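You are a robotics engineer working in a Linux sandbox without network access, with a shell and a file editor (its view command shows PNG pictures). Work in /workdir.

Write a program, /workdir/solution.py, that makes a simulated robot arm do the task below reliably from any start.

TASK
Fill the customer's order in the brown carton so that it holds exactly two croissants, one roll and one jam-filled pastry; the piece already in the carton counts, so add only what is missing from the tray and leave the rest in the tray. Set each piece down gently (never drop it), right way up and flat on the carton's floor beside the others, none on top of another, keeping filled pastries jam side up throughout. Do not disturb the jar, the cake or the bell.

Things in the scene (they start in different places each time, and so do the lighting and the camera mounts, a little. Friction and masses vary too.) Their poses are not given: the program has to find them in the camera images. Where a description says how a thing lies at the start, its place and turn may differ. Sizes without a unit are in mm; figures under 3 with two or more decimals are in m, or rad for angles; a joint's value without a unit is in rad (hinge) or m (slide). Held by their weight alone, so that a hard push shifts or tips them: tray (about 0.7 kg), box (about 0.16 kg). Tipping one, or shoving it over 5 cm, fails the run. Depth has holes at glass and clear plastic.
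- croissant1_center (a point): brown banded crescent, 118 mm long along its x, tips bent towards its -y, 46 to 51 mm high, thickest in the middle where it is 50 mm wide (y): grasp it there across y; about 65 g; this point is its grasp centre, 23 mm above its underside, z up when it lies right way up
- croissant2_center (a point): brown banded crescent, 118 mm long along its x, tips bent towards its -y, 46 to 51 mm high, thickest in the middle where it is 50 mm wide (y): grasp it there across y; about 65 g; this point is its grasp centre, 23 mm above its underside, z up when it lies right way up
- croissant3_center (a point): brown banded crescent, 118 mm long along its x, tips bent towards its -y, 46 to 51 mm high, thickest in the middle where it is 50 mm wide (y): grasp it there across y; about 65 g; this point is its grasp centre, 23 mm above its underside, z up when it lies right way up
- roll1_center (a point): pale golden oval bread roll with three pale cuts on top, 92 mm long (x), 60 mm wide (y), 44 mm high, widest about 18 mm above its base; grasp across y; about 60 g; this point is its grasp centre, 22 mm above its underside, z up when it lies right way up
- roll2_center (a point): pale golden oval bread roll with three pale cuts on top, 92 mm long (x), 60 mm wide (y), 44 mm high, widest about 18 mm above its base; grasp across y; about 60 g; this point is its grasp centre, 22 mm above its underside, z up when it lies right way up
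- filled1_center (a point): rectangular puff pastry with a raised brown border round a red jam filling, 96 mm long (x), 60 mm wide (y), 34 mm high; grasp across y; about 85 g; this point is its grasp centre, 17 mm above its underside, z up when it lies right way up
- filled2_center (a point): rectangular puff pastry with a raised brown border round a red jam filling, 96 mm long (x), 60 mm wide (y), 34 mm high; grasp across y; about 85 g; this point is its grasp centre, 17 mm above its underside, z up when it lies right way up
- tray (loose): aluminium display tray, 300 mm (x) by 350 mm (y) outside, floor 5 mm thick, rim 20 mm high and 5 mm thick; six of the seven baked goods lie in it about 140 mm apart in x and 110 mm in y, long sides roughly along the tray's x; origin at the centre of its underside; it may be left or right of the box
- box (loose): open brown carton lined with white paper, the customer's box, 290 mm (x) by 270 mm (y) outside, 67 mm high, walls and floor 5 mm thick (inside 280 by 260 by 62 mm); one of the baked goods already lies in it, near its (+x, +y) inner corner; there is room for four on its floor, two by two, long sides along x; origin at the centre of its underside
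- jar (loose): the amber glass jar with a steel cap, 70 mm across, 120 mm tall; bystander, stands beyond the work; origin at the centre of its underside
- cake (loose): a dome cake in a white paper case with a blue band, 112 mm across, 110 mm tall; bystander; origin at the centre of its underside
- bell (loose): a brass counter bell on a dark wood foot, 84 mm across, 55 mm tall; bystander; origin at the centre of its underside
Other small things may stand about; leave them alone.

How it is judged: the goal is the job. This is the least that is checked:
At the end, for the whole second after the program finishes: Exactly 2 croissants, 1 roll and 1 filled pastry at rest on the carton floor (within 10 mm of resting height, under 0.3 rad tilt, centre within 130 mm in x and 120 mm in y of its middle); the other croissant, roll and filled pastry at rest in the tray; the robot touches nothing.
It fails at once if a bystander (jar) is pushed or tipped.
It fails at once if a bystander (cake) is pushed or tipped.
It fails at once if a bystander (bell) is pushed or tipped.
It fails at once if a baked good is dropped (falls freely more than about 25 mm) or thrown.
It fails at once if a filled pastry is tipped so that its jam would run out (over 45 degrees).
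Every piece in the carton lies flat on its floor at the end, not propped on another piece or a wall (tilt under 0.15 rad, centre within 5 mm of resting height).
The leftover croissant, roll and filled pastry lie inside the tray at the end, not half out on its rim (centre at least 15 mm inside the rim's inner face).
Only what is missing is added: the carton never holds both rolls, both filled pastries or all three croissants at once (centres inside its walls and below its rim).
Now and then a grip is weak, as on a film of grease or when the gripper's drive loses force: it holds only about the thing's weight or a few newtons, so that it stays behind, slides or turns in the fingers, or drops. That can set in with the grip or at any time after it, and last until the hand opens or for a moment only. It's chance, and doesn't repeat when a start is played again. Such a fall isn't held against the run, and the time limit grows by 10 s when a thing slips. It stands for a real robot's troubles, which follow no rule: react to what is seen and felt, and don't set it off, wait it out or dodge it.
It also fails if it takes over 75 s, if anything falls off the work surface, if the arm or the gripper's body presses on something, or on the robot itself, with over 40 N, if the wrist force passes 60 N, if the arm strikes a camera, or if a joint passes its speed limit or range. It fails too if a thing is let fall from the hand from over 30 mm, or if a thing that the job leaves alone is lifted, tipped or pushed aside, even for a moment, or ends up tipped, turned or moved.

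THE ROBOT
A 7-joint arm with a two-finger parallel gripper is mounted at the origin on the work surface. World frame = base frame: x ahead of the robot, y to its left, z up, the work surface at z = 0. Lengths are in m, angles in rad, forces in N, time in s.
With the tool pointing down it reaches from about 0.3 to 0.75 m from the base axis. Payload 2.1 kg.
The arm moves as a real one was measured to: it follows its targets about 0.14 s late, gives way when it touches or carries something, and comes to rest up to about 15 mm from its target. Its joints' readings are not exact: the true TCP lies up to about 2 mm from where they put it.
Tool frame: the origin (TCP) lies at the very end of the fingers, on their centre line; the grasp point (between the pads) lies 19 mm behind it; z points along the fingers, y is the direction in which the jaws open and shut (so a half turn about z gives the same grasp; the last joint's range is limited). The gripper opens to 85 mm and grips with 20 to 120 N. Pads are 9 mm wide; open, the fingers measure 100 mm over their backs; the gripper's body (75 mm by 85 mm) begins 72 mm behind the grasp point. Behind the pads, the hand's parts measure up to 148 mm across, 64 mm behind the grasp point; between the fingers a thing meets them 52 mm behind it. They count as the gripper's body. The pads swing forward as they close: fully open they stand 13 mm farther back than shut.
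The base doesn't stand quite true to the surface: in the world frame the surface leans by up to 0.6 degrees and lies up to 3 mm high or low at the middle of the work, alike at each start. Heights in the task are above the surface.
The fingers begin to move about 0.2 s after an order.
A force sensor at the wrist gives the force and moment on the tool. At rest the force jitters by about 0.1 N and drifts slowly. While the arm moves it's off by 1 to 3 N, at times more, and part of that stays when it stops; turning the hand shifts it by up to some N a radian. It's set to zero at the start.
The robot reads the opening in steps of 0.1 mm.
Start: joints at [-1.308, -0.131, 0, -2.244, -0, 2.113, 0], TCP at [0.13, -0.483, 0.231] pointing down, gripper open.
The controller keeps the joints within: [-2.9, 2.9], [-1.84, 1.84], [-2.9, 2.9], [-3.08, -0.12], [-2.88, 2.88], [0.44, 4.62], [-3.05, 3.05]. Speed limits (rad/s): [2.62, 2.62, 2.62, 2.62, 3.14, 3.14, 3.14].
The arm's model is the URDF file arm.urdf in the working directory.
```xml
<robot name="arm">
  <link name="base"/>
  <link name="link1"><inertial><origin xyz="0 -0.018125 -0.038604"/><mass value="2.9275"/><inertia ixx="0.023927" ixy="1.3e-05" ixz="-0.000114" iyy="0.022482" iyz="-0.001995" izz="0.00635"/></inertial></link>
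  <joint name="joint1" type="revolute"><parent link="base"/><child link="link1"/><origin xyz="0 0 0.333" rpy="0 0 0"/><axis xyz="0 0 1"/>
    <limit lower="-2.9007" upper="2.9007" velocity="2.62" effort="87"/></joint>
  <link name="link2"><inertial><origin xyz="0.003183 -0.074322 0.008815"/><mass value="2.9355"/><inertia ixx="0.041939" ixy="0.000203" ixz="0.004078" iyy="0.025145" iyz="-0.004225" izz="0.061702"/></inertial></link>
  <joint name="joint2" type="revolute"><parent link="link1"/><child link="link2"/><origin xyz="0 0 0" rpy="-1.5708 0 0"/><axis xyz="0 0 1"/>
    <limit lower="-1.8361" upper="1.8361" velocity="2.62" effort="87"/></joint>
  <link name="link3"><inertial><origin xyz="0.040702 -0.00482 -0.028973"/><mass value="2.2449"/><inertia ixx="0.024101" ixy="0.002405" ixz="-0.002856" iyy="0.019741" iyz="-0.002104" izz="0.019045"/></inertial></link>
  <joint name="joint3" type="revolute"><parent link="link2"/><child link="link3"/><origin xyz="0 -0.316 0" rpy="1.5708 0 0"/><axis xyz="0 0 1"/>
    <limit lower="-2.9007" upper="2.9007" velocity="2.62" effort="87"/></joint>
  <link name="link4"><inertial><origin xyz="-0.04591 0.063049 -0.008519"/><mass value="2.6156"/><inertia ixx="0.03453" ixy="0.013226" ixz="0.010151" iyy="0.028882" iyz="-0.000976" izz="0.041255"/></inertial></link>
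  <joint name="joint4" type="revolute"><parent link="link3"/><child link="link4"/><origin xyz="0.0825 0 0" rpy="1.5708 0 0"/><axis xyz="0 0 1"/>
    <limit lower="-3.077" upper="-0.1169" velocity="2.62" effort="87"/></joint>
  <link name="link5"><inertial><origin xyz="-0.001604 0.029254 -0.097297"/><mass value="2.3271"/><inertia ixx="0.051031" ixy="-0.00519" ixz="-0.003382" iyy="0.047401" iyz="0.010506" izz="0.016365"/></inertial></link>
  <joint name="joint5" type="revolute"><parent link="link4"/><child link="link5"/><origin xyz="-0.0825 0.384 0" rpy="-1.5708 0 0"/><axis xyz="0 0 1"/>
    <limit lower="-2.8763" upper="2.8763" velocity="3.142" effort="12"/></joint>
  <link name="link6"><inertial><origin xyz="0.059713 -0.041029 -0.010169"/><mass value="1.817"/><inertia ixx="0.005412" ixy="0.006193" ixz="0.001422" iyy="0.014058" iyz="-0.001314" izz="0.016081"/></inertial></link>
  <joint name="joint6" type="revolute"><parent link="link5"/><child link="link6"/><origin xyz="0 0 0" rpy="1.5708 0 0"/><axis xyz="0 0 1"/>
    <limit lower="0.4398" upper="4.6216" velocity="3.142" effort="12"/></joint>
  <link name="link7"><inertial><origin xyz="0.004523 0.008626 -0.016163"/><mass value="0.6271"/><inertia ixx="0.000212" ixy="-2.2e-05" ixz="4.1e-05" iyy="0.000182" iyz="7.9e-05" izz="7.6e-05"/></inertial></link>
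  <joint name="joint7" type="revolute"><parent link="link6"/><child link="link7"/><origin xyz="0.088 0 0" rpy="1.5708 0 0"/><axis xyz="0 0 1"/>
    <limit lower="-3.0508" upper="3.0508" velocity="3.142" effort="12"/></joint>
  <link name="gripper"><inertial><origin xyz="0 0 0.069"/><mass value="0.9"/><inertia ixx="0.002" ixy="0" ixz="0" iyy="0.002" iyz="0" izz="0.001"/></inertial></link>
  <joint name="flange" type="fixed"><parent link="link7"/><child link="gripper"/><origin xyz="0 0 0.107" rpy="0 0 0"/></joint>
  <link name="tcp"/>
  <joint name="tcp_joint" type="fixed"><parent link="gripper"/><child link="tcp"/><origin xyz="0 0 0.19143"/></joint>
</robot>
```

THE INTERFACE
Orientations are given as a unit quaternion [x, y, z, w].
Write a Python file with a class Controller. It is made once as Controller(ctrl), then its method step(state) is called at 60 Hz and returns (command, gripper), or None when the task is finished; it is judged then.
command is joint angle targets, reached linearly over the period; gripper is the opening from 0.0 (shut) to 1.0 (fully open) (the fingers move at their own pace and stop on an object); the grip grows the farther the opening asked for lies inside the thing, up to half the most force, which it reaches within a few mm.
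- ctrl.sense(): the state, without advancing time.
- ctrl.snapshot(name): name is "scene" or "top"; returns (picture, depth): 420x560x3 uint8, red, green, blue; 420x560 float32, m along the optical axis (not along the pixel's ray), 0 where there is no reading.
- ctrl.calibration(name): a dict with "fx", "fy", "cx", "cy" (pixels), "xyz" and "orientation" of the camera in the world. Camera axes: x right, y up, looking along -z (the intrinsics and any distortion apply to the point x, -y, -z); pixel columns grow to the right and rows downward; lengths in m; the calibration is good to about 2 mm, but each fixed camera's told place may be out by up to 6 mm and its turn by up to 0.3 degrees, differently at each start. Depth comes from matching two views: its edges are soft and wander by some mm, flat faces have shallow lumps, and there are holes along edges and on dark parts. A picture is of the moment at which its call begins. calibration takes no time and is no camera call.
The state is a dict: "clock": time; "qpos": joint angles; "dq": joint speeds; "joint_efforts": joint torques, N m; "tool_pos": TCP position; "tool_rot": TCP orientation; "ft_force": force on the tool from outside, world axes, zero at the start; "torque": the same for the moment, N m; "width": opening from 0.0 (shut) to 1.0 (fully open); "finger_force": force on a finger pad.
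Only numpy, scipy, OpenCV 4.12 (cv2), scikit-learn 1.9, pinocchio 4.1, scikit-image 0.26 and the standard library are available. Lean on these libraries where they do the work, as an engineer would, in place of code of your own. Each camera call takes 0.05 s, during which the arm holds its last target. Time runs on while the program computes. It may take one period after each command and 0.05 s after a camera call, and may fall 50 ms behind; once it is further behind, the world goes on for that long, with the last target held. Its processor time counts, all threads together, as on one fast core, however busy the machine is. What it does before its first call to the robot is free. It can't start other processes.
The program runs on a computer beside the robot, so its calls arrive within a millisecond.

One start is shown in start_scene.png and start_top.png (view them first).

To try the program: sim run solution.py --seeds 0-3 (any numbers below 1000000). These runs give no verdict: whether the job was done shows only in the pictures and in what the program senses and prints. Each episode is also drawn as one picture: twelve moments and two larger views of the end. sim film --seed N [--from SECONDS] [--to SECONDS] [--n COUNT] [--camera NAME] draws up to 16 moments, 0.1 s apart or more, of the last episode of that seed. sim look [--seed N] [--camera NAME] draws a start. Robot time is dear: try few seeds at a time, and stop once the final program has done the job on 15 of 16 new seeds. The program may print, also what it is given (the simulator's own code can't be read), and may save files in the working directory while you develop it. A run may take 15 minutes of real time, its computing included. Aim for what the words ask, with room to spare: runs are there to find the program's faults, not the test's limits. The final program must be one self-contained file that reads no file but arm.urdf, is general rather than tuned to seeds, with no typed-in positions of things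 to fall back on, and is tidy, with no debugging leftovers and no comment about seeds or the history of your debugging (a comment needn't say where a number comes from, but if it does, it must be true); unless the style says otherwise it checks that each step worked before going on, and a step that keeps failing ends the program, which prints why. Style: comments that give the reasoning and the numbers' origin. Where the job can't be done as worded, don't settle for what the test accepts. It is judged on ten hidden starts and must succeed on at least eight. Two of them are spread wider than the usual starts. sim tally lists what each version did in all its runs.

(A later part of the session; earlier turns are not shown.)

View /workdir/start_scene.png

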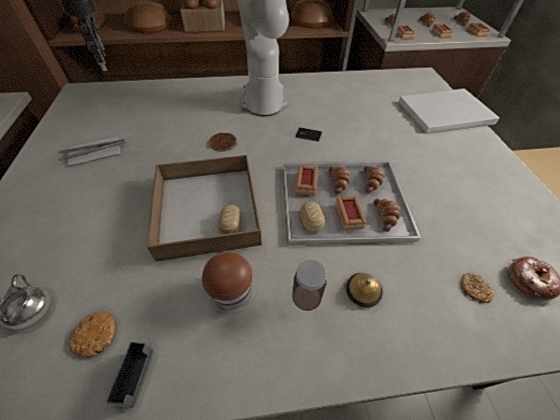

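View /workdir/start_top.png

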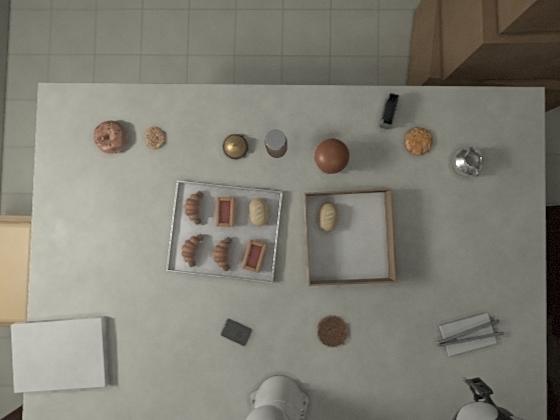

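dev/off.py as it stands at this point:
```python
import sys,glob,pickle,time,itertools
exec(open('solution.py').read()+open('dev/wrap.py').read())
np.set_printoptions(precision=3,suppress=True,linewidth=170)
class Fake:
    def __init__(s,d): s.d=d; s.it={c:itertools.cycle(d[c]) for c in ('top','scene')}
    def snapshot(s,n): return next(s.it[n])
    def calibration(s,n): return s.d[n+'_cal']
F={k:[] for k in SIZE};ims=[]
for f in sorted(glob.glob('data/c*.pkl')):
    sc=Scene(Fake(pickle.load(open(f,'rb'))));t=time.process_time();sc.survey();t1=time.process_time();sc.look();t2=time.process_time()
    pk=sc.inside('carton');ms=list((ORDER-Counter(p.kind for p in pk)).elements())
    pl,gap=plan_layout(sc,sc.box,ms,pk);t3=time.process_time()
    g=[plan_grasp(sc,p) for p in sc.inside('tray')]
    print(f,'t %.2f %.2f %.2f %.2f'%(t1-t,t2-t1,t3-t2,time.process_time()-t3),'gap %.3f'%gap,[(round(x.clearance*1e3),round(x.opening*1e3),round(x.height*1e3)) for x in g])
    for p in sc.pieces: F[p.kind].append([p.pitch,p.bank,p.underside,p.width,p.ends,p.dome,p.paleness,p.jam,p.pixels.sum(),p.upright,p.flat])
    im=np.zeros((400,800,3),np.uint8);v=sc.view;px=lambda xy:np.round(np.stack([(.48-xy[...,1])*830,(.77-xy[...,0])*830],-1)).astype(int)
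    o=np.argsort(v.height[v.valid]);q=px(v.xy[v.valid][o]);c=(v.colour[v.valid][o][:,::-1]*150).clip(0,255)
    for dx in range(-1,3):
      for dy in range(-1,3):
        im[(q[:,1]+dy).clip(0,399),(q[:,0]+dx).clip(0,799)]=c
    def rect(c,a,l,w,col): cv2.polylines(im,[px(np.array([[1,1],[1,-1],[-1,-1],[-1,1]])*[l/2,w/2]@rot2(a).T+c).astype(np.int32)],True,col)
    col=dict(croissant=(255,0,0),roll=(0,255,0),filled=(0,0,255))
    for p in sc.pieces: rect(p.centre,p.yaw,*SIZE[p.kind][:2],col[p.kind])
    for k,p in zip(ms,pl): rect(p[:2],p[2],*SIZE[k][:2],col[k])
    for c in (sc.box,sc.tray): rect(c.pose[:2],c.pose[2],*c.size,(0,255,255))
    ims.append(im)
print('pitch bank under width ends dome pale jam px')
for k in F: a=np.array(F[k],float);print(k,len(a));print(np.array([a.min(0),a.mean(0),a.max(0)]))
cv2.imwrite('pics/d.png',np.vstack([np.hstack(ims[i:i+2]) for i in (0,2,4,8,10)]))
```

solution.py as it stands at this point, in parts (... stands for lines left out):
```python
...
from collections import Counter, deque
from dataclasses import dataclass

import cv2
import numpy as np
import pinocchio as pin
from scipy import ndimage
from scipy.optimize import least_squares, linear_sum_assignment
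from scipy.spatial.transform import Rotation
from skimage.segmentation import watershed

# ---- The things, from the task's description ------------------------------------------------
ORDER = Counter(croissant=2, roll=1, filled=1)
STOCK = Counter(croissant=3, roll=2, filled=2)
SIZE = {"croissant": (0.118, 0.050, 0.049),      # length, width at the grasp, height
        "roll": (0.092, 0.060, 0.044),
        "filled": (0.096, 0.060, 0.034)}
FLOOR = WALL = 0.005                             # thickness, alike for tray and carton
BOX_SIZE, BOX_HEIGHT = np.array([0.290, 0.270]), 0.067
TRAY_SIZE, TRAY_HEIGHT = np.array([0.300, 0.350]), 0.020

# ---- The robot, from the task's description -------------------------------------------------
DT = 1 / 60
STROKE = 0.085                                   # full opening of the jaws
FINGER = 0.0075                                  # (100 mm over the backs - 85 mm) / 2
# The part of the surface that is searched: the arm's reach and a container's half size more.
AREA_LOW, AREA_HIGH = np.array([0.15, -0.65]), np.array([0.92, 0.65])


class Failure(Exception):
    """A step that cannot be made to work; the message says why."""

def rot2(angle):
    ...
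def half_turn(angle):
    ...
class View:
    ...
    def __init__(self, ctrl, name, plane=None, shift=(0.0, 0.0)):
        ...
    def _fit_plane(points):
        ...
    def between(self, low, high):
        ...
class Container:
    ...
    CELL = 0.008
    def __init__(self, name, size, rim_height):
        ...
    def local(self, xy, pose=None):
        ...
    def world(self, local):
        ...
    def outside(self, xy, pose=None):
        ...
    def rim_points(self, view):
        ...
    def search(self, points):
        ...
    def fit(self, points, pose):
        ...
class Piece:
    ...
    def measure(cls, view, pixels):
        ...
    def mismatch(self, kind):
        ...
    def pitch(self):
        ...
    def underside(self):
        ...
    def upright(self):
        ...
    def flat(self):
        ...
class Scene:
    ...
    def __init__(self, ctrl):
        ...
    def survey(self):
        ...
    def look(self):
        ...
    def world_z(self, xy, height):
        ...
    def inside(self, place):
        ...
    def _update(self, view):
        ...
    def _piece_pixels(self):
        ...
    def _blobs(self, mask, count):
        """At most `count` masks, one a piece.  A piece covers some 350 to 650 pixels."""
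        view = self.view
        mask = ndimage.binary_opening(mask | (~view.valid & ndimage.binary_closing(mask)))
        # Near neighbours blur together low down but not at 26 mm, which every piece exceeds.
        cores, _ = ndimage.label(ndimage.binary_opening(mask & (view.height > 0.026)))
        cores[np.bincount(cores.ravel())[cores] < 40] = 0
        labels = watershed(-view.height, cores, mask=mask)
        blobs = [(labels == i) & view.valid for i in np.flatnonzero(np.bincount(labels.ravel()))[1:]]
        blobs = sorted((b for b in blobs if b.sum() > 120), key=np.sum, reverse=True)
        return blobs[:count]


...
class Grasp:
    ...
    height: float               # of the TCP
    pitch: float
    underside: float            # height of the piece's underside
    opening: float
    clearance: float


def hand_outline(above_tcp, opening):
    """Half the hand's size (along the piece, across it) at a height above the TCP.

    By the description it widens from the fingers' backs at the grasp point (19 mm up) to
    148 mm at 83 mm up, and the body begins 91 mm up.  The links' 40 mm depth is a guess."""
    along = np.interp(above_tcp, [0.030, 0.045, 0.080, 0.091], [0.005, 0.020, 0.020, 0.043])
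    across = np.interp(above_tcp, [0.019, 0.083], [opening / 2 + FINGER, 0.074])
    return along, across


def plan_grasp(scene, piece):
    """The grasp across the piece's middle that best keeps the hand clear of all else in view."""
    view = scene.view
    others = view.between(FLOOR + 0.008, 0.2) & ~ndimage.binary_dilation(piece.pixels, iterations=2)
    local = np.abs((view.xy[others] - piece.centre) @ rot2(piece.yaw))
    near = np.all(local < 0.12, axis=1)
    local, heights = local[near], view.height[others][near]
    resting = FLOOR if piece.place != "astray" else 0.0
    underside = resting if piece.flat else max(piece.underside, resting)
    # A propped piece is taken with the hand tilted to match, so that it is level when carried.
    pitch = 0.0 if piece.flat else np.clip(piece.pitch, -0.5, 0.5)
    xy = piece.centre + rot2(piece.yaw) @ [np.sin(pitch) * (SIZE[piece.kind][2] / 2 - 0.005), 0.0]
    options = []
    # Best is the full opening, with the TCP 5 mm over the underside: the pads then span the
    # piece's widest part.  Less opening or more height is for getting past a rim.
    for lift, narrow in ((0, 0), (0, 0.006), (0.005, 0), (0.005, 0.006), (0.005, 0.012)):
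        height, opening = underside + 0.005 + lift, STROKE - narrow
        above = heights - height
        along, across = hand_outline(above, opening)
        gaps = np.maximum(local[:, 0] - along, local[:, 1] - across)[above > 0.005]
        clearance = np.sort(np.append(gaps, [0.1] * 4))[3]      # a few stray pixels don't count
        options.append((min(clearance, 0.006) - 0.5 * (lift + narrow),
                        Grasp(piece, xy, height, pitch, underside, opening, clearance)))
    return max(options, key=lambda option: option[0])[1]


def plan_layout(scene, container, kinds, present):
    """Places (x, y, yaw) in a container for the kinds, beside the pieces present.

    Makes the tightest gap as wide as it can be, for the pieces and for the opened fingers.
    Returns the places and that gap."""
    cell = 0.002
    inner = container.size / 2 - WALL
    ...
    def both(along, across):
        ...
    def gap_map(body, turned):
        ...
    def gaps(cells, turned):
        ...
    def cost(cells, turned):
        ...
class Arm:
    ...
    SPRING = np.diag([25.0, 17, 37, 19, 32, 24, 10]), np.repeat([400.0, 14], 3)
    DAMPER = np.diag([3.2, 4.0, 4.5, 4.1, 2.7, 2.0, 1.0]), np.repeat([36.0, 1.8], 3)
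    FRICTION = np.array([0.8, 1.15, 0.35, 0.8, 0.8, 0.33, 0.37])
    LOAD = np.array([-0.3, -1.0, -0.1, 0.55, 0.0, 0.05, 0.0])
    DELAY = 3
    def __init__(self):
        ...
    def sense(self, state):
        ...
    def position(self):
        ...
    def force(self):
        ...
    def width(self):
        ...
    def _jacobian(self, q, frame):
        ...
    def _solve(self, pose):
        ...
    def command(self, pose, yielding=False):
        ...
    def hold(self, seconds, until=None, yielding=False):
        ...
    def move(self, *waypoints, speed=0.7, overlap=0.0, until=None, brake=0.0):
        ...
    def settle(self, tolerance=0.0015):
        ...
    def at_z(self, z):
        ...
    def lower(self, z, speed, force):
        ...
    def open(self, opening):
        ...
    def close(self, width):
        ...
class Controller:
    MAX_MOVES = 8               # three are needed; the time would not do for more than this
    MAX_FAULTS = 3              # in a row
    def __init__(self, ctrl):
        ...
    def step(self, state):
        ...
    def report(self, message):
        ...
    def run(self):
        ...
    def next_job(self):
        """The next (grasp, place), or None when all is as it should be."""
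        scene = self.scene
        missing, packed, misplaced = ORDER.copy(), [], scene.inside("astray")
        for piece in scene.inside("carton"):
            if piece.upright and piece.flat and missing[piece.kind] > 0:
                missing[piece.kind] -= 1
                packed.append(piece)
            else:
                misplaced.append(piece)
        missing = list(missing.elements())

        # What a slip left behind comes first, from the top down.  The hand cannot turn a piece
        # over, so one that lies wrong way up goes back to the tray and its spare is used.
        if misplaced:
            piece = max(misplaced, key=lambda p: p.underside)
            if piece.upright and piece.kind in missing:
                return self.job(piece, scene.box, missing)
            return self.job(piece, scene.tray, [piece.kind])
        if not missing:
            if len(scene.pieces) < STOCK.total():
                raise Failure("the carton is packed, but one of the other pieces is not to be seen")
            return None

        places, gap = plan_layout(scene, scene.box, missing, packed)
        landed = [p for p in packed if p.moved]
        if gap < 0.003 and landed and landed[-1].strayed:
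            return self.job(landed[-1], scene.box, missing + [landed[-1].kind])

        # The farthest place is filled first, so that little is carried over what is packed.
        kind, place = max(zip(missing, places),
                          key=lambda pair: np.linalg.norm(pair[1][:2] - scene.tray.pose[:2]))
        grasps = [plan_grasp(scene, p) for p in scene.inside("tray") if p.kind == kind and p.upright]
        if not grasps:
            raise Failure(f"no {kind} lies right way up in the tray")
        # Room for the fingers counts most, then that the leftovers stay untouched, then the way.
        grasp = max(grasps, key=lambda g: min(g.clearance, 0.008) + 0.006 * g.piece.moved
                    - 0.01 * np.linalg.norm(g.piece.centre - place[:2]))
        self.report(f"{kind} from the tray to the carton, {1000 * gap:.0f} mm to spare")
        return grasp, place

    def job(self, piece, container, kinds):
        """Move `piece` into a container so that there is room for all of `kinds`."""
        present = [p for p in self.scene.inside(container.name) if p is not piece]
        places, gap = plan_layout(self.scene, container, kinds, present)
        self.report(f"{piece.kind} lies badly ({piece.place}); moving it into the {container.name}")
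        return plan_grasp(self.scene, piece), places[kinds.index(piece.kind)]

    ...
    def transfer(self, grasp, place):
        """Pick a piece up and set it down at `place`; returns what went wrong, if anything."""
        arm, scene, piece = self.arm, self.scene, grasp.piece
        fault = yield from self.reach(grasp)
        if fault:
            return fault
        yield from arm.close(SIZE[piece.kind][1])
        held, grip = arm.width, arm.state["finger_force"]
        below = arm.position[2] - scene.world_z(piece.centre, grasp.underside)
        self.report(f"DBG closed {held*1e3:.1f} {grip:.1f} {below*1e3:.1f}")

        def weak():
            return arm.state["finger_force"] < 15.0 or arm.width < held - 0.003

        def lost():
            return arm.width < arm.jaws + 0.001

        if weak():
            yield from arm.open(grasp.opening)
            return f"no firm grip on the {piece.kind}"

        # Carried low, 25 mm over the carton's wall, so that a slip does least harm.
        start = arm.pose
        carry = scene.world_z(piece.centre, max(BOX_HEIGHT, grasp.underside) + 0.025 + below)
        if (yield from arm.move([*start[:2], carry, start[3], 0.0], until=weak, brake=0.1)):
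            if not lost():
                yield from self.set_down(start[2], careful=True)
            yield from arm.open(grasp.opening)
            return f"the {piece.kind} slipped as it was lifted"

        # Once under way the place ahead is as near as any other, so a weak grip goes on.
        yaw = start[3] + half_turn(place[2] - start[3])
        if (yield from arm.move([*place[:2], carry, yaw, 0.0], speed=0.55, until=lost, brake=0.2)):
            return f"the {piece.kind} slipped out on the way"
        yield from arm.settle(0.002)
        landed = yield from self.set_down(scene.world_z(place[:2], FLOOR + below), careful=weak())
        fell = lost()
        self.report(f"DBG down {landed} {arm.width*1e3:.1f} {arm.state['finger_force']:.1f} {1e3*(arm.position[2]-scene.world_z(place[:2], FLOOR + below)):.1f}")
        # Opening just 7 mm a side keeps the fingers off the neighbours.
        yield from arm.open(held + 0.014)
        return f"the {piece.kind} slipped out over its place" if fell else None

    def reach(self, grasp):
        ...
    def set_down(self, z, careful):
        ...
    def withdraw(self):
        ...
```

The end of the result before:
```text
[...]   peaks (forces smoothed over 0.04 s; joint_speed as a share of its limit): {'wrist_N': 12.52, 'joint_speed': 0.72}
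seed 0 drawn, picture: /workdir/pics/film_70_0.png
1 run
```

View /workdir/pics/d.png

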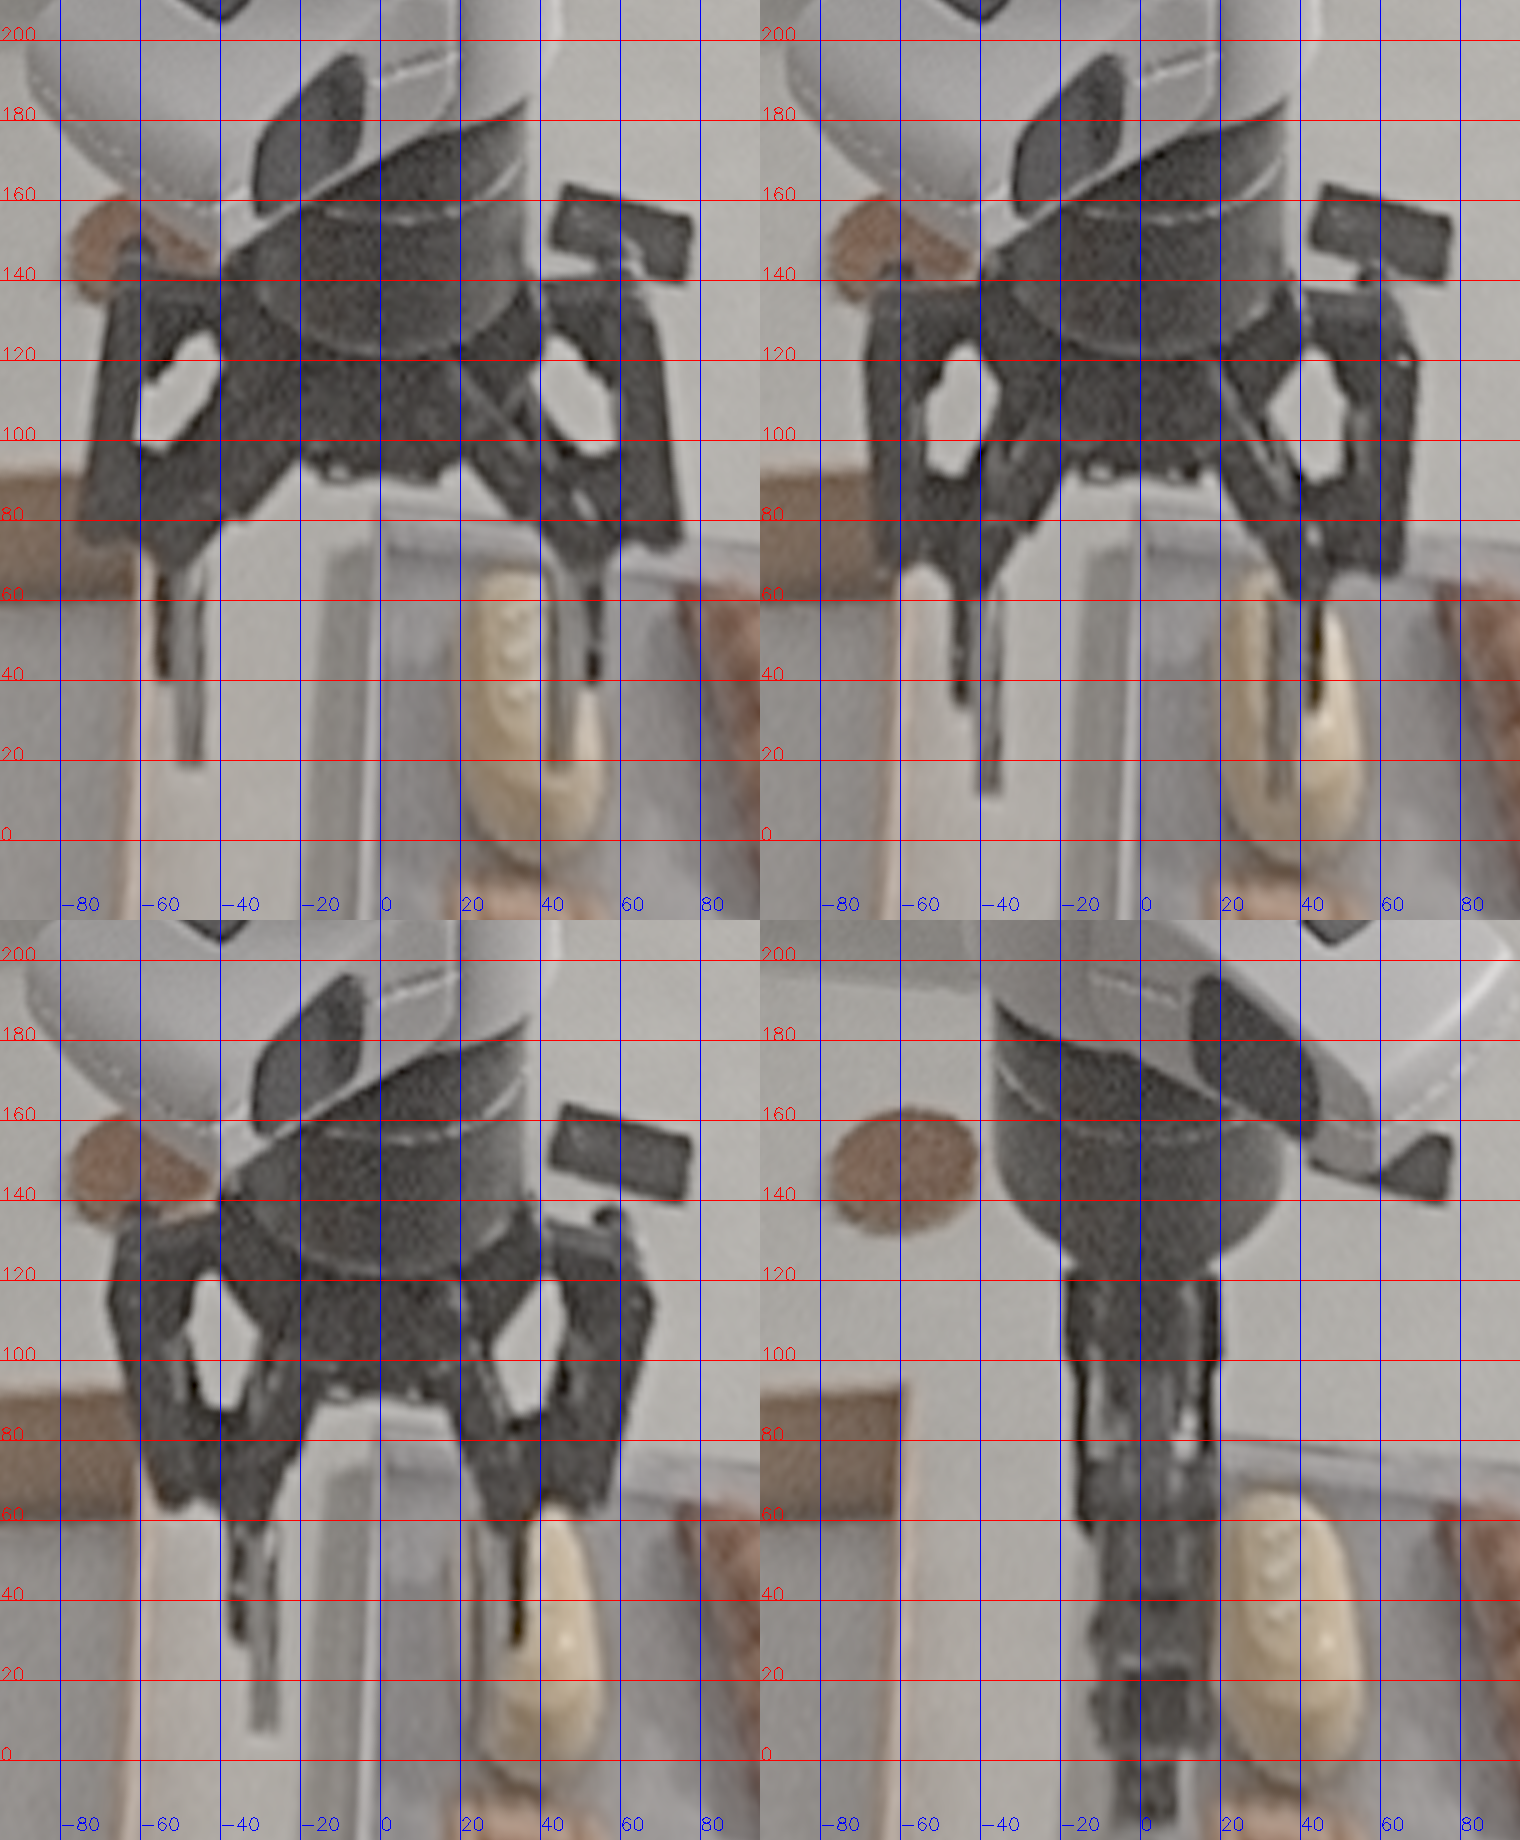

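```bash
cd /workdir; python - <<'E'
s=open('solution.py').read()
def rep(a,b):
    global s
    assert s.count(a)==1,a
    s=s.replace(a,b)
def between(a,b,new):
    global s
    i=s.index(a);j=s.index(b,i);s=s[:i]+new+s[j:]
between('def hand_outline','def plan_grasp','''def hand_outline(above_tcp, opening):
    """Half the hand's size (along the piece, across it) at a height above the TCP.

    Read from pictures of the hand: pads, then their holders, then the linkage, then the body."""
    along = np.interp(above_tcp, [0.022, 0.026, 0.055, 0.062, 0.085, 0.091],
                      [0.005, 0.012, 0.012, 0.020, 0.020, 0.040])
    beyond = np.interp(above_tcp, [0.022, 0.026, 0.055, 0.062], [0.0075, 0.013, 0.013, 0.032])
    return along, opening / 2 + beyond


''')
rep('FINGER = 0.0075                                  # (100 mm over the backs - 85 mm) / 2\n','''RELEASE = 0.012                                  # opened by this to let go, sparing neighbours
''')
between('def plan_layout','# =====','''def plan_layout(container, kinds, present):
    """Places (x, y, yaw) in a container for the kinds, beside the pieces present.

    Makes the tightest gap as wide as it can be, for the pieces and for the fingers that let
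    them go.  Returns the places and that gap."""
    inner = container.size / 2 - WALL
    count = len(kinds)
    everything = kinds + [p.kind for p in present]
    fixed = np.reshape([[*container.local(p.centre), p.yaw - container.pose[2]] for p in present],
                       (-1, 3))
    # Every outline is a rounded rectangle: half length, half width, radius.  The linkage only
    # just passes over the carton's wall, so against a wall the hand counts 9 mm wider.
    body = np.array([OUTLINE[kind] for kind in everything])
    hand = np.array([(*hand_outline(0.040, SIZE[kind][1] + RELEASE), 0.0) for kind in everything])
    hand_at_rim = hand + (0.004, 0.009, 0.0)
    hand[count:] = body[count:]
    i, j = np.array([(a, b) for a in range(count) for b in range(a + 1, len(everything))],
                    int).reshape(-1, 2).T

    def extent(outline, angle):
        """How far an outline reaches in the directions `angle` from its long axis."""
        length, width, radius = outline.T[..., None]
        return ((length - radius) * np.abs(np.cos(angle))
                + (width - radius) * np.abs(np.sin(angle)) + radius)

    def gaps(layouts):
        angle = layouts[..., 2:] - (0.0, np.pi / 2)
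        to_rim = inner - np.abs(layouts[..., :2]) - np.maximum(extent(body[:count], angle),
                                                               extent(hand_at_rim[:count], angle))
        # Two convex shapes are at least as far apart as their shadows on any line.  The lines
        # tried are the shapes' own axes and the one through both centres.
        poses = np.concatenate([layouts, np.broadcast_to(fixed, (len(layouts), *fixed.shape))], 1)
        dx, dy, turn = np.moveaxis(poses[:, j] - poses[:, i], -1, 0)
        bearing = np.arctan2(dy, dx) - poses[:, i, 2]
        lines = np.stack([0 * turn, 0 * turn + np.pi / 2, turn, turn + np.pi / 2, bearing], -1)
        apart = np.hypot(dx, dy)[..., None] * np.abs(np.cos(lines - bearing[..., None]))
        body_i, hand_i = extent(body[i], lines), extent(hand[i], lines)
        body_j, hand_j = (extent(shape[j], lines - turn[..., None]) for shape in (body, hand))
        between = np.min([np.max(apart - span, axis=-1) for span in
                          (body_i + body_j, hand_i + body_j, body_i + hand_j)], axis=0)
        return np.hstack([to_rim.reshape(len(layouts), -1), between])

    def search(freedom):
        """Random layouts, improved by ever smaller random steps while the worst are weeded out."""
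        def cost(layouts):                       # a soft maximum, so that every tight gap counts
            return logsumexp(-gaps(layouts) / 0.002, axis=1)

        random = np.random.default_rng(0)
        layouts = random.uniform(-1, 1, (400, count, 3)) * (*(inner - 0.05), freedom * np.pi / 2)
        costs = cost(layouts)
        for step in np.geomspace(0.030, 0.001, 160):
            steps = random.normal(0, step, layouts.shape) * (1, 1, 15 * freedom)
            trial = layouts + steps * (random.random((len(layouts), count, 1)) < 0.5)
            trial_costs = cost(trial)
            better = trial_costs < costs
            layouts[better], costs[better] = trial[better], trial_costs[better]
            best = np.argsort(costs)[:max(40, int(0.985 * len(costs)))]
            layouts, costs = layouts[best], costs[best]
        return gaps(layouts[:1]).min(), layouts[0]

    # Long sides along x is the tidy way.  Only when that is tight, as with a piece lying in the
    # middle, are the others turned to fit round it.
    gap, layout = search(freedom=0)
    if gap < 0.012:
        gap, layout = max((gap, layout), search(freedom=1), key=lambda found: found[0])
    return [np.append(container.world(p[:2]), container.pose[2] + p[2]) for p in layout], gap


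''')
rep('''FLOOR = WALL = 0.005 ''','''# Seen from above, as half length, half width and corner radius.  In the top view a croissant's
# tips reach 30 mm to the side of its grasp centre.
OUTLINE = {"croissant": (0.059, 0.030, 0.010), "roll": (0.046, 0.030, 0.024),
           "filled": (0.048, 0.030, 0.004)}
FLOOR = WALL = 0.005 ''')
rep('from skimage','from scipy.special import logsumexp\nfrom skimage')
rep('import watershed\n','import watershed\nfrom sklearn.mixture import GaussianMixture\n')
rep('''        return blobs[:count]
''','''        # Two that touch are told apart by place and colour.
        while 0 < len(blobs) < count and blobs[0].sum() > 750:
            both = blobs.pop(0)
            paleness = view.colour[both, 1] / view.colour[both, 0]
            features = np.column_stack([view.xy[both] / 0.01, paleness / 0.1])
            side = np.zeros_like(both)
            side[both] = GaussianMixture(2, n_init=4, reg_covar=0.3, random_state=0).fit_predict(features)
            blobs = sorted([*blobs, side, both & ~side], key=np.sum, reverse=True)
        return blobs[:count]
''')
s=s.replace('plan_layout(scene, scene.box','plan_layout(scene.box').replace('plan_layout(self.scene, container','plan_layout(container')
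rep('''        # Opening just 7 mm a side keeps the fingers off the neighbours.
        yield from arm.open(held + 0.014)''','''        yield from arm.open(SIZE[piece.kind][1] + RELEASE)''')
open('solution.py','w').write(s)
s=open('dev/off.py').read()
s=s.replace('plan_layout(sc,sc.box','plan_layout(sc.box').replace("data/c*.pkl","data/[cd]*.pkl").replace("    ims.append(im)","    cv2.putText(im,f,(5,20),0,.6,(255,255,255));ims.append((min(gap,sorted(x.clearance for x in g)[0]+.008),im))")
s=s.replace("cv2.imwrite('pics/d.png',np.vstack([np.hstack(ims[i:i+2]) for i in (0,2,4,8,10)]))","ims=[x[1] for x in sorted(ims,key=lambda x:x[0])];cv2.imwrite('pics/d.png',np.vstack([np.hstack(ims[i:i+2]) for i in (0,2,4,6,8)]))")
s=s.replace("(round(x.clearance*1e3),round(x.opening*1e3),round(x.height*1e3))","'%s%d/%d/%d'%(x.piece.kind[0],x.clearance*1e3,x.opening*1e3,x.height*1e3)").replace("'gap %.3f'%gap,","'gap %.3f'%gap,(sc.shift*1e3).round(),sc.surface*1e3,")
open('dev/off.py','w').write(s)
E
OMP_NUM_THREADS=1 python dev/off.py
```

View /workdir/pics/d.png

```text
data/c0_506903.pkl t 1.43 0.12 0.24 0.04 gap 0.021 [ 3. -4.] [  9.889   5.452 -10.363] ['f19/85/10', 'f11/85/10', 'r12/85/10', 'c11/85/10', 'c20/85/10', 'c27/85/10']
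data/c10_543606.pkl t 1.34 0.11 0.25 0.03 gap 0.021 [1. 2.] [11.226  4.112 -7.221] ['f26/85/10', 'f10/85/10', 'r17/85/10', 'r21/85/10', 'c15/85/10', 'c17/85/10']
data/c11_513760.pkl t 1.05 0.11 0.25 0.04 gap 0.021 [ 3. -1.] [ 7.29   0.592 -5.211] ['f20/85/10', 'f29/85/10', 'r9/85/10', 'r28/85/10', 'c10/85/10', 'c13/85/10']
data/c1_524618.pkl t 1.05 0.13 0.47 0.07 gap 0.021 [-4. -1.] [ 7.817  3.916 -3.349] ['f14/85/10', 'f14/85/10', 'r14/85/10', 'r10/85/10', 'c19/85/10', 'c21/85/10']
data/c2_507926.pkl t 1.18 0.18 0.26 0.03 gap 0.021 [1. 0.] [ 7.752  1.912 -5.825] ['f14/85/10', 'f30/85/10', 'r18/85/10', 'r10/85/10', 'c9/85/10', 'c14/85/10']
data/c3_516945.pkl t 1.55 0.12 0.28 0.04 gap 0.021 [ 0. -1.] [ 8.773  0.767 -8.632] ['f24/85/10', 'f18/85/10', 'r11/85/10', 'r19/85/10', 'c13/85/10', 'c10/85/10']
data/c4_518279.pkl t 1.16 0.22 0.50 0.07 gap 0.023 [-3.  1.] [11.78   4.398 -5.915] ['f11/85/10', 'f22/85/10', 'r22/85/10', 'r17/85/10', 'c14/85/10', 'c15/85/10']
data/c5_531299.pkl t 1.08 0.11 0.25 0.03 gap 0.021 [-0.  2.] [10.554 -1.076 -6.853] ['f25/85/10', 'r23/85/10', 'r13/85/10', 'c27/85/10', 'c28/85/10', 'c8/85/10']
data/c6_503859.pkl t 1.02 0.20 0.56 0.06 gap 0.015 [-1.  2.] [10.273  1.456 -6.105] ['f25/85/10', 'r10/85/10', 'r13/85/10', 'c5/85/10', 'c14/85/10', 'c23/85/10']
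data/c7_517222.pkl t 1.50 0.13 0.26 0.03 gap 0.023 [-5.  0.] [11.304  3.397 -7.537] ['f24/85/10', 'f14/85/10', 'r15/85/10', 'r15/85/10', 'c7/85/10', 'c15/85/10']
data/c8_538896.pkl t 1.13 0.13 0.27 0.04 gap 0.021 [2. 1.] [11.443 -0.513 -8.858] ['f11/85/10', 'f7/85/10', 'r10/85/10', 'r29/85/10', 'c19/85/10', 'c16/85/10']
data/c9_544087.pkl t 1.03 0.11 0.71 0.07 gap 0.007 [2. 1.] [11.244 -0.688 -9.059] ['f12/85/10', 'r26/85/10', 'r20/85/10', 'c7/85/10', 'c9/85/10', 'c28/85/10']
data/d19_527670.pkl t 1.23 0.19 0.24 0.03 gap 0.022 [-1. -8.] [ 11.988   2.866 -12.031] ['f7/85/10', 'f19/85/10', 'r16/85/10', 'r23/85/10', 'c13/85/10', 'c14/85/10']
data/d20_534021.pkl t 0.95 0.11 0.23 0.03 gap 0.020 [1. 5.] [ 9.002 -0.703 -6.02 ] ['f17/85/10', 'f15/85/10', 'r4/85/10', 'c9/85/10', 'c7/85/10', 'c26/85/10']
data/d21_516593.pkl t 0.95 0.10 0.24 0.03 gap 0.016 [-3. -3.] [10.499  5.176 -4.504] ['f8/85/10', 'f26/85/10', 'r17/85/10', 'c7/85/10', 'c11/85/10', 'c16/85/10']
data/d22_522141.pkl t 1.03 0.11 0.29 0.04 gap 0.019 [0. 1.] [10.588 -0.529 -9.798] ['f15/85/10', 'r9/85/10', 'r27/85/10', 'c6/85/10', 'c24/85/10', 'c26/85/10']
data/d23_540662.pkl t 1.26 0.18 0.47 0.06 gap 0.021 [4. 0.] [  8.758  -0.366 -10.518] ['f21/85/10', 'f15/85/10', 'r4/85/10', 'r31/85/10', 'c3/85/10', 'c7/85/10']
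data/d24_513110.pkl t 1.12 0.12 0.26 0.05 gap 0.017 [-6. -6.] [10.603  3.531 -2.478] ['f12/85/10', 'f10/85/10', 'r23/85/10', 'c8/85/10', 'c16/85/10', 'c15/85/10']
data/d25_514262.pkl t 0.98 0.12 0.24 0.03 gap 0.016 [-1.  1.] [10.384  1.72  -8.806] ['f6/85/10', 'f30/85/10', 'r29/85/10', 'c24/85/10', 'c10/85/10', 'c22/85/10']
data/d26_510263.pkl t 1.44 0.17 0.46 0.06 gap 0.015 [2. 2.] [ 10.92   -1.894 -11.709] ['f15/85/10', 'r23/85/10', 'r12/85/10', 'c10/85/10', 'c16/85/10', 'c23/85/10']
data/d27_522164.pkl t 1.61 0.21 0.52 0.06 gap 0.022 [2. 8.] [ 8.916 -0.497 -5.115] ['f24/85/10', 'f16/85/10', 'r23/85/10', 'r20/85/10', 'c10/85/10', 'c14/85/10']
data/d28_534983.pkl t 0.95 0.10 0.23 0.03 gap 0.019 [-3.  2.] [ 6.805 -0.567 -3.932] ['f20/85/10', 'f7/85/10', 'r24/85/10', 'r10/85/10', 'c17/85/10', 'c12/85/10']
data/d29_520966.pkl t 1.01 0.10 0.26 0.03 gap 0.021 [5. 1.] [ 10.018   0.019 -10.417] ['f24/85/10', 'f8/85/10', 'r6/85/10', 'r11/85/10', 'c8/85/10', 'c27/85/10']
data/d30_545498.pkl t 1.12 0.14 0.26 0.03 gap 0.014 [-2.  4.] [10.497  0.186 -9.198] ['f7/85/10', 'r4/85/10', 'r29/85/10', 'c17/85/10', 'c13/85/10', 'c21/85/10']
data/d31_543969.pkl t 1.33 0.20 0.50 0.06 gap 0.021 [2. 6.] [ 9.15   1.737 -2.792] ['f9/85/10', 'f5/85/10', 'r5/85/10', 'r31/85/10', 'c25/85/10', 'c22/85/10']
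data/d32_511293.pkl t 1.23 0.11 0.24 0.03 gap 0.018 [ 1. -4.] [ 11.664   1.136 -10.302] ['f19/85/10', 'f29/85/10', 'r26/85/15', 'r9/85/10', 'c10/85/10', 'c4/85/10']
data/d33_518185.pkl t 0.99 0.10 0.59 0.07 gap 0.012 [-6. -1.] [11.602  1.474 -8.089] ['f7/85/10', 'r16/85/10', 'r14/85/10', 'c22/85/10', 'c25/85/10', 'c19/85/10']
data/d34_508626.pkl t 0.96 0.12 0.23 0.03 gap 0.019 [ 2. -4.] [12.874 -1.584 -8.817] ['f16/85/10', 'f8/85/10', 'r11/85/10', 'c8/85/10', 'c16/85/10', 'c9/85/10']
data/d35_545949.pkl t 1.09 0.12 0.22 0.03 gap 0.022 [ 1. -1.] [ 8.552  1.033 -6.005] ['f3/85/10', 'f9/85/10', 'r30/85/10', 'r12/85/10', 'c22/85/10', 'c9/85/10']
data/d36_522122.pkl t 0.93 0.09 0.22 0.03 gap 0.019 [-1. -2.] [ 8.877  0.338 -7.584] ['f23/85/10', 'r13/85/10', 'r9/85/10', 'c35/85/10', 'c6/85/10', 'c13/85/10']
data/d37_532904.pkl t 0.94 0.10 0.23 0.03 gap 0.018 [-0. -3.] [ 7.188  3.815 -2.08 ] ['f16/85/10', 'f20/85/10', 'r11/85/10', 'r21/85/10', 'c12/85/10', 'c18/85/10']
data/d38_543909.pkl t 1.00 0.09 0.49 0.03 gap 0.007 [-0. -5.] [ 7.819  2.617 -2.554] ['f8/85/10', 'r17/85/10', 'r22/85/10', 'c14/85/10', 'c19/85/10', 'c13/85/10']
data/d39_529234.pkl t 0.98 0.11 0.22 0.03 gap 0.021 [-0.  2.] [12.318 -2.482 -8.124] ['f15/85/10', 'f5/85/10', 'r27/85/10', 'r9/85/10', 'c20/85/10', 'c18/85/10']
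data/d40_519049.pkl t 0.92 0.11 0.22 0.03 gap 0.015 [3. 5.] [ 9.604  0.029 -6.762] ['f11/85/10', 'f24/85/10', 'r20/85/10', 'c15/85/10', 'c20/85/10', 'c6/85/10']
data/d41_523665.pkl t 0.94 0.10 0.21 0.03 gap 0.022 [-3. -1.] [11.359  3.594 -6.705] ['f11/85/10', 'f9/85/10', 'r7/85/10', 'c20/85/10', 'c12/85/10', 'c23/85/10']
data/d42_511213.pkl t 0.93 0.10 0.22 0.03 gap 0.021 [3. 2.] [ 8.041  2.227 -6.404] ['f16/85/10', 'f27/85/10', 'r9/85/10', 'r10/85/10', 'c7/85/10', 'c17/85/10']
data/d43_523620.pkl t 0.92 0.09 0.23 0.03 gap 0.017 [-1.  5.] [ 9.203  2.131 -3.948] ['f6/85/10', 'r11/85/10', 'r23/85/10', 'c17/85/10', 'c24/85/10', 'c19/85/10']
data/d44_518210.pkl t 0.92 0.09 0.50 0.03 gap 0.009 [ 3. -1.] [ 9.952 -0.204 -3.352] ['f10/85/10', 'r6/85/10', 'r26/85/10', 'c12/85/10', 'c30/85/10', 'c3/85/10']
data/d45_549086.pkl t 0.93 0.10 0.24 0.03 gap 0.018 [-6.  4.] [13.465  3.101 -8.325] ['f21/85/10', 'f17/85/10', 'r10/85/10', 'c8/85/10', 'c16/85/10', 'c16/85/10']
data/d46_526907.pkl t 0.94 0.10 0.22 0.03 gap 0.020 [-3. -2.] [10.08   2.01  -4.076] ['f13/85/10', 'f18/85/10', 'r18/85/10', 'c13/85/10', 'c22/85/10', 'c16/85/10']
data/d47_545503.pkl t 0.95 0.11 0.24 0.03 gap 0.023 [-1.  3.] [ 9.239  3.148 -4.381] ['f30/85/10', 'f24/85/10', 'r13/85/10', 'r28/85/10', 'c19/85/10', 'c14/85/10']
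data/d48_544073.pkl t 0.96 0.11 0.24 0.03 gap 0.014 [ 3. -3.] [ 9.923  0.073 -3.928] ['f7/85/10', 'f19/85/10', 'r20/85/10', 'c14/85/10', 'c14/85/10', 'c11/85/10']
data/d49_510872.pkl t 1.01 0.11 0.29 0.03 gap 0.021 [4. 2.] [  9.686   4.603 -10.276] ['f17/85/10', 'f23/85/10', 'r14/85/10', 'r17/85/10', 'c13/85/10', 'c21/85/10']
data/d50_518749.pkl t 0.96 0.12 0.25 0.03 gap 0.016 [-2. -1.] [ 8.544  3.536 -3.531] ['f20/85/10', 'f20/85/10', 'r14/85/10', 'c9/85/10', 'c26/85/10', 'c13/85/10']
data/d51_524900.pkl t 1.00 0.10 0.21 0.03 gap 0.022 [ 0. -0.] [11.959  2.738 -7.774] ['f12/85/10', 'f23/85/10', 'r7/85/10', 'r23/85/10', 'c23/85/10', 'c15/85/10']
data/d52_517259.pkl t 0.92 0.09 0.48 0.03 gap 0.013 [-3.  1.] [13.084  3.618 -8.683] ['f7/85/10', 'r15/85/10', 'r8/85/10', 'c23/85/10', 'c19/85/10', 'c6/85/10']
data/d53_508591.pkl t 0.94 0.10 0.24 0.03 gap 0.015 [2. 4.] [ 8.868  2.579 -2.803] ['f22/85/10', 'r6/85/10', 'r22/85/10', 'c12/85/10', 'c11/85/10', 'c21/85/10']
data/d54_529454.pkl t 1.00 0.11 0.25 0.03 gap 0.017 [-1.  3.] [ 8.171 -0.74  -6.403] ['f11/85/10', 'f18/85/10', 'r14/85/10', 'c27/85/10', 'c8/85/10', 'c7/85/10']
data/d55_511649.pkl t 0.96 0.11 0.23 0.03 gap 0.013 [-1. -3.] [ 7.905  2.008 -6.081] ['f26/85/10', 'r14/85/10', 'r15/85/10', 'c14/85/10', 'c3/85/10', 'c14/85/10']
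data/d56_544249.pkl t 0.93 0.10 0.23 0.03 gap 0.015 [-2.  3.] [ 7.412 -0.119 -4.189] ['f4/85/10', 'r13/85/10', 'r35/85/10', 'c15/85/10', 'c31/85/10', 'c23/85/10']
data/d57_548063.pkl t 0.94 0.09 0.23 0.03 gap 0.020 [-0. -3.] [11.645  1.386 -9.144] ['f10/85/10', 'f28/85/10', 'r13/85/10', 'c11/85/10', 'c10/85/10', 'c23/85/10']
data/d58_521515.pkl t 1.02 0.10 0.22 0.03 gap 0.021 [-2.  1.] [10.724  2.287 -5.332] ['f7/85/10', 'f16/85/10', 'r13/85/10', 'r14/85/10', 'c28/85/10', 'c14/85/10']
data/d59_533500.pkl t 0.93 0.16 0.49 0.03 gap 0.008 [2. 0.] [ 10.296   3.682 -11.07 ] ['f28/85/10', 'r15/85/10', 'r16/85/10', 'c7/85/10', 'c18/85/10', 'c24/85/10']
data/d60_548588.pkl t 0.92 0.09 0.22 0.03 gap 0.021 [ 1. -4.] [ 7.252  1.404 -2.628] ['f10/85/10', 'f22/85/10', 'r3/85/10', 'r11/85/10', 'c21/85/10', 'c27/85/10']
data/d61_539080.pkl t 0.95 0.10 0.49 0.03 gap 0.010 [ 2. -1.] [ 11.071   2.353 -10.051] ['f12/85/10', 'r27/85/10', 'r22/85/10', 'c15/85/10', 'c14/85/10', 'c15/85/10']
data/d62_547404.pkl t 0.97 0.12 0.37 0.05 gap 0.016 [ 2. -1.] [10.938  0.385 -4.96 ] ['f12/85/10', 'f18/85/10', 'r19/85/10', 'c14/85/10', 'c21/85/10', 'c9/85/10']
data/d63_512788.pkl t 1.02 0.11 0.25 0.03 gap 0.022 [ 1. -0.] [  9.45    0.203 -10.626] ['f25/85/10', 'f20/85/10', 'r7/85/10', 'c7/85/10', 'c15/85/10', 'c3/85/10']
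data/d64_529725.pkl t 0.94 0.12 0.25 0.03 gap 0.014 [ 1. -1.] [11.289 -1.452 -7.814] ['f18/85/10', 'f18/85/10', 'r38/85/15', 'c11/85/10', 'c17/85/10', 'c21/85/10']
data/d65_511353.pkl t 0.94 0.11 0.24 0.03 gap 0.021 [1. 1.] [10.883  2.754 -6.356] ['f20/85/10', 'f17/85/10', 'r15/85/10', 'r20/85/10', 'c16/85/10', 'c24/85/10']
data/d66_544361.pkl t 1.13 0.13 0.25 0.03 gap 0.015 [7. 4.] [ 9.048  2.974 -9.318] ['f26/85/10', 'r7/85/10', 'r8/85/10', 'c5/85/10', 'c26/85/10', 'c25/85/10']
pitch bank under width ends dome pale jam px
croissant 180
[[ -0.058  -0.42    0.004   0.044   0.025   0.008   0.708   0.06  386.      1.      1.   ]
 [  0.001  -0.148   0.006   0.049   0.028   0.011   0.744   0.097 432.      1.      1.   ]
 [  0.068   0.192   0.008   0.055   0.031   0.014   0.814   0.128 487.      1.      1.   ]]
roll 120
[[ -0.061  -0.188   0.005   0.053   0.008   0.004   0.882  -0.013 438.      1.      1.   ]
 [ -0.     -0.001   0.006   0.058   0.01    0.005   0.902   0.015 484.558   1.      1.   ]
 [  0.049   0.14    0.008   0.065   0.013   0.008   0.932   0.03  535.      1.      1.   ]]
filled 120
[[ -0.058  -0.16    0.003   0.056  -0.008  -0.005   0.697   0.106 554.      1.      0.   ]
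 [  0.001  -0.005   0.005   0.061  -0.006  -0.003   0.747   0.237 630.758   1.      0.992]
 [  0.042   0.084   0.007   0.069  -0.003  -0.001   0.809   0.305 708.      1.      1.   ]]
```

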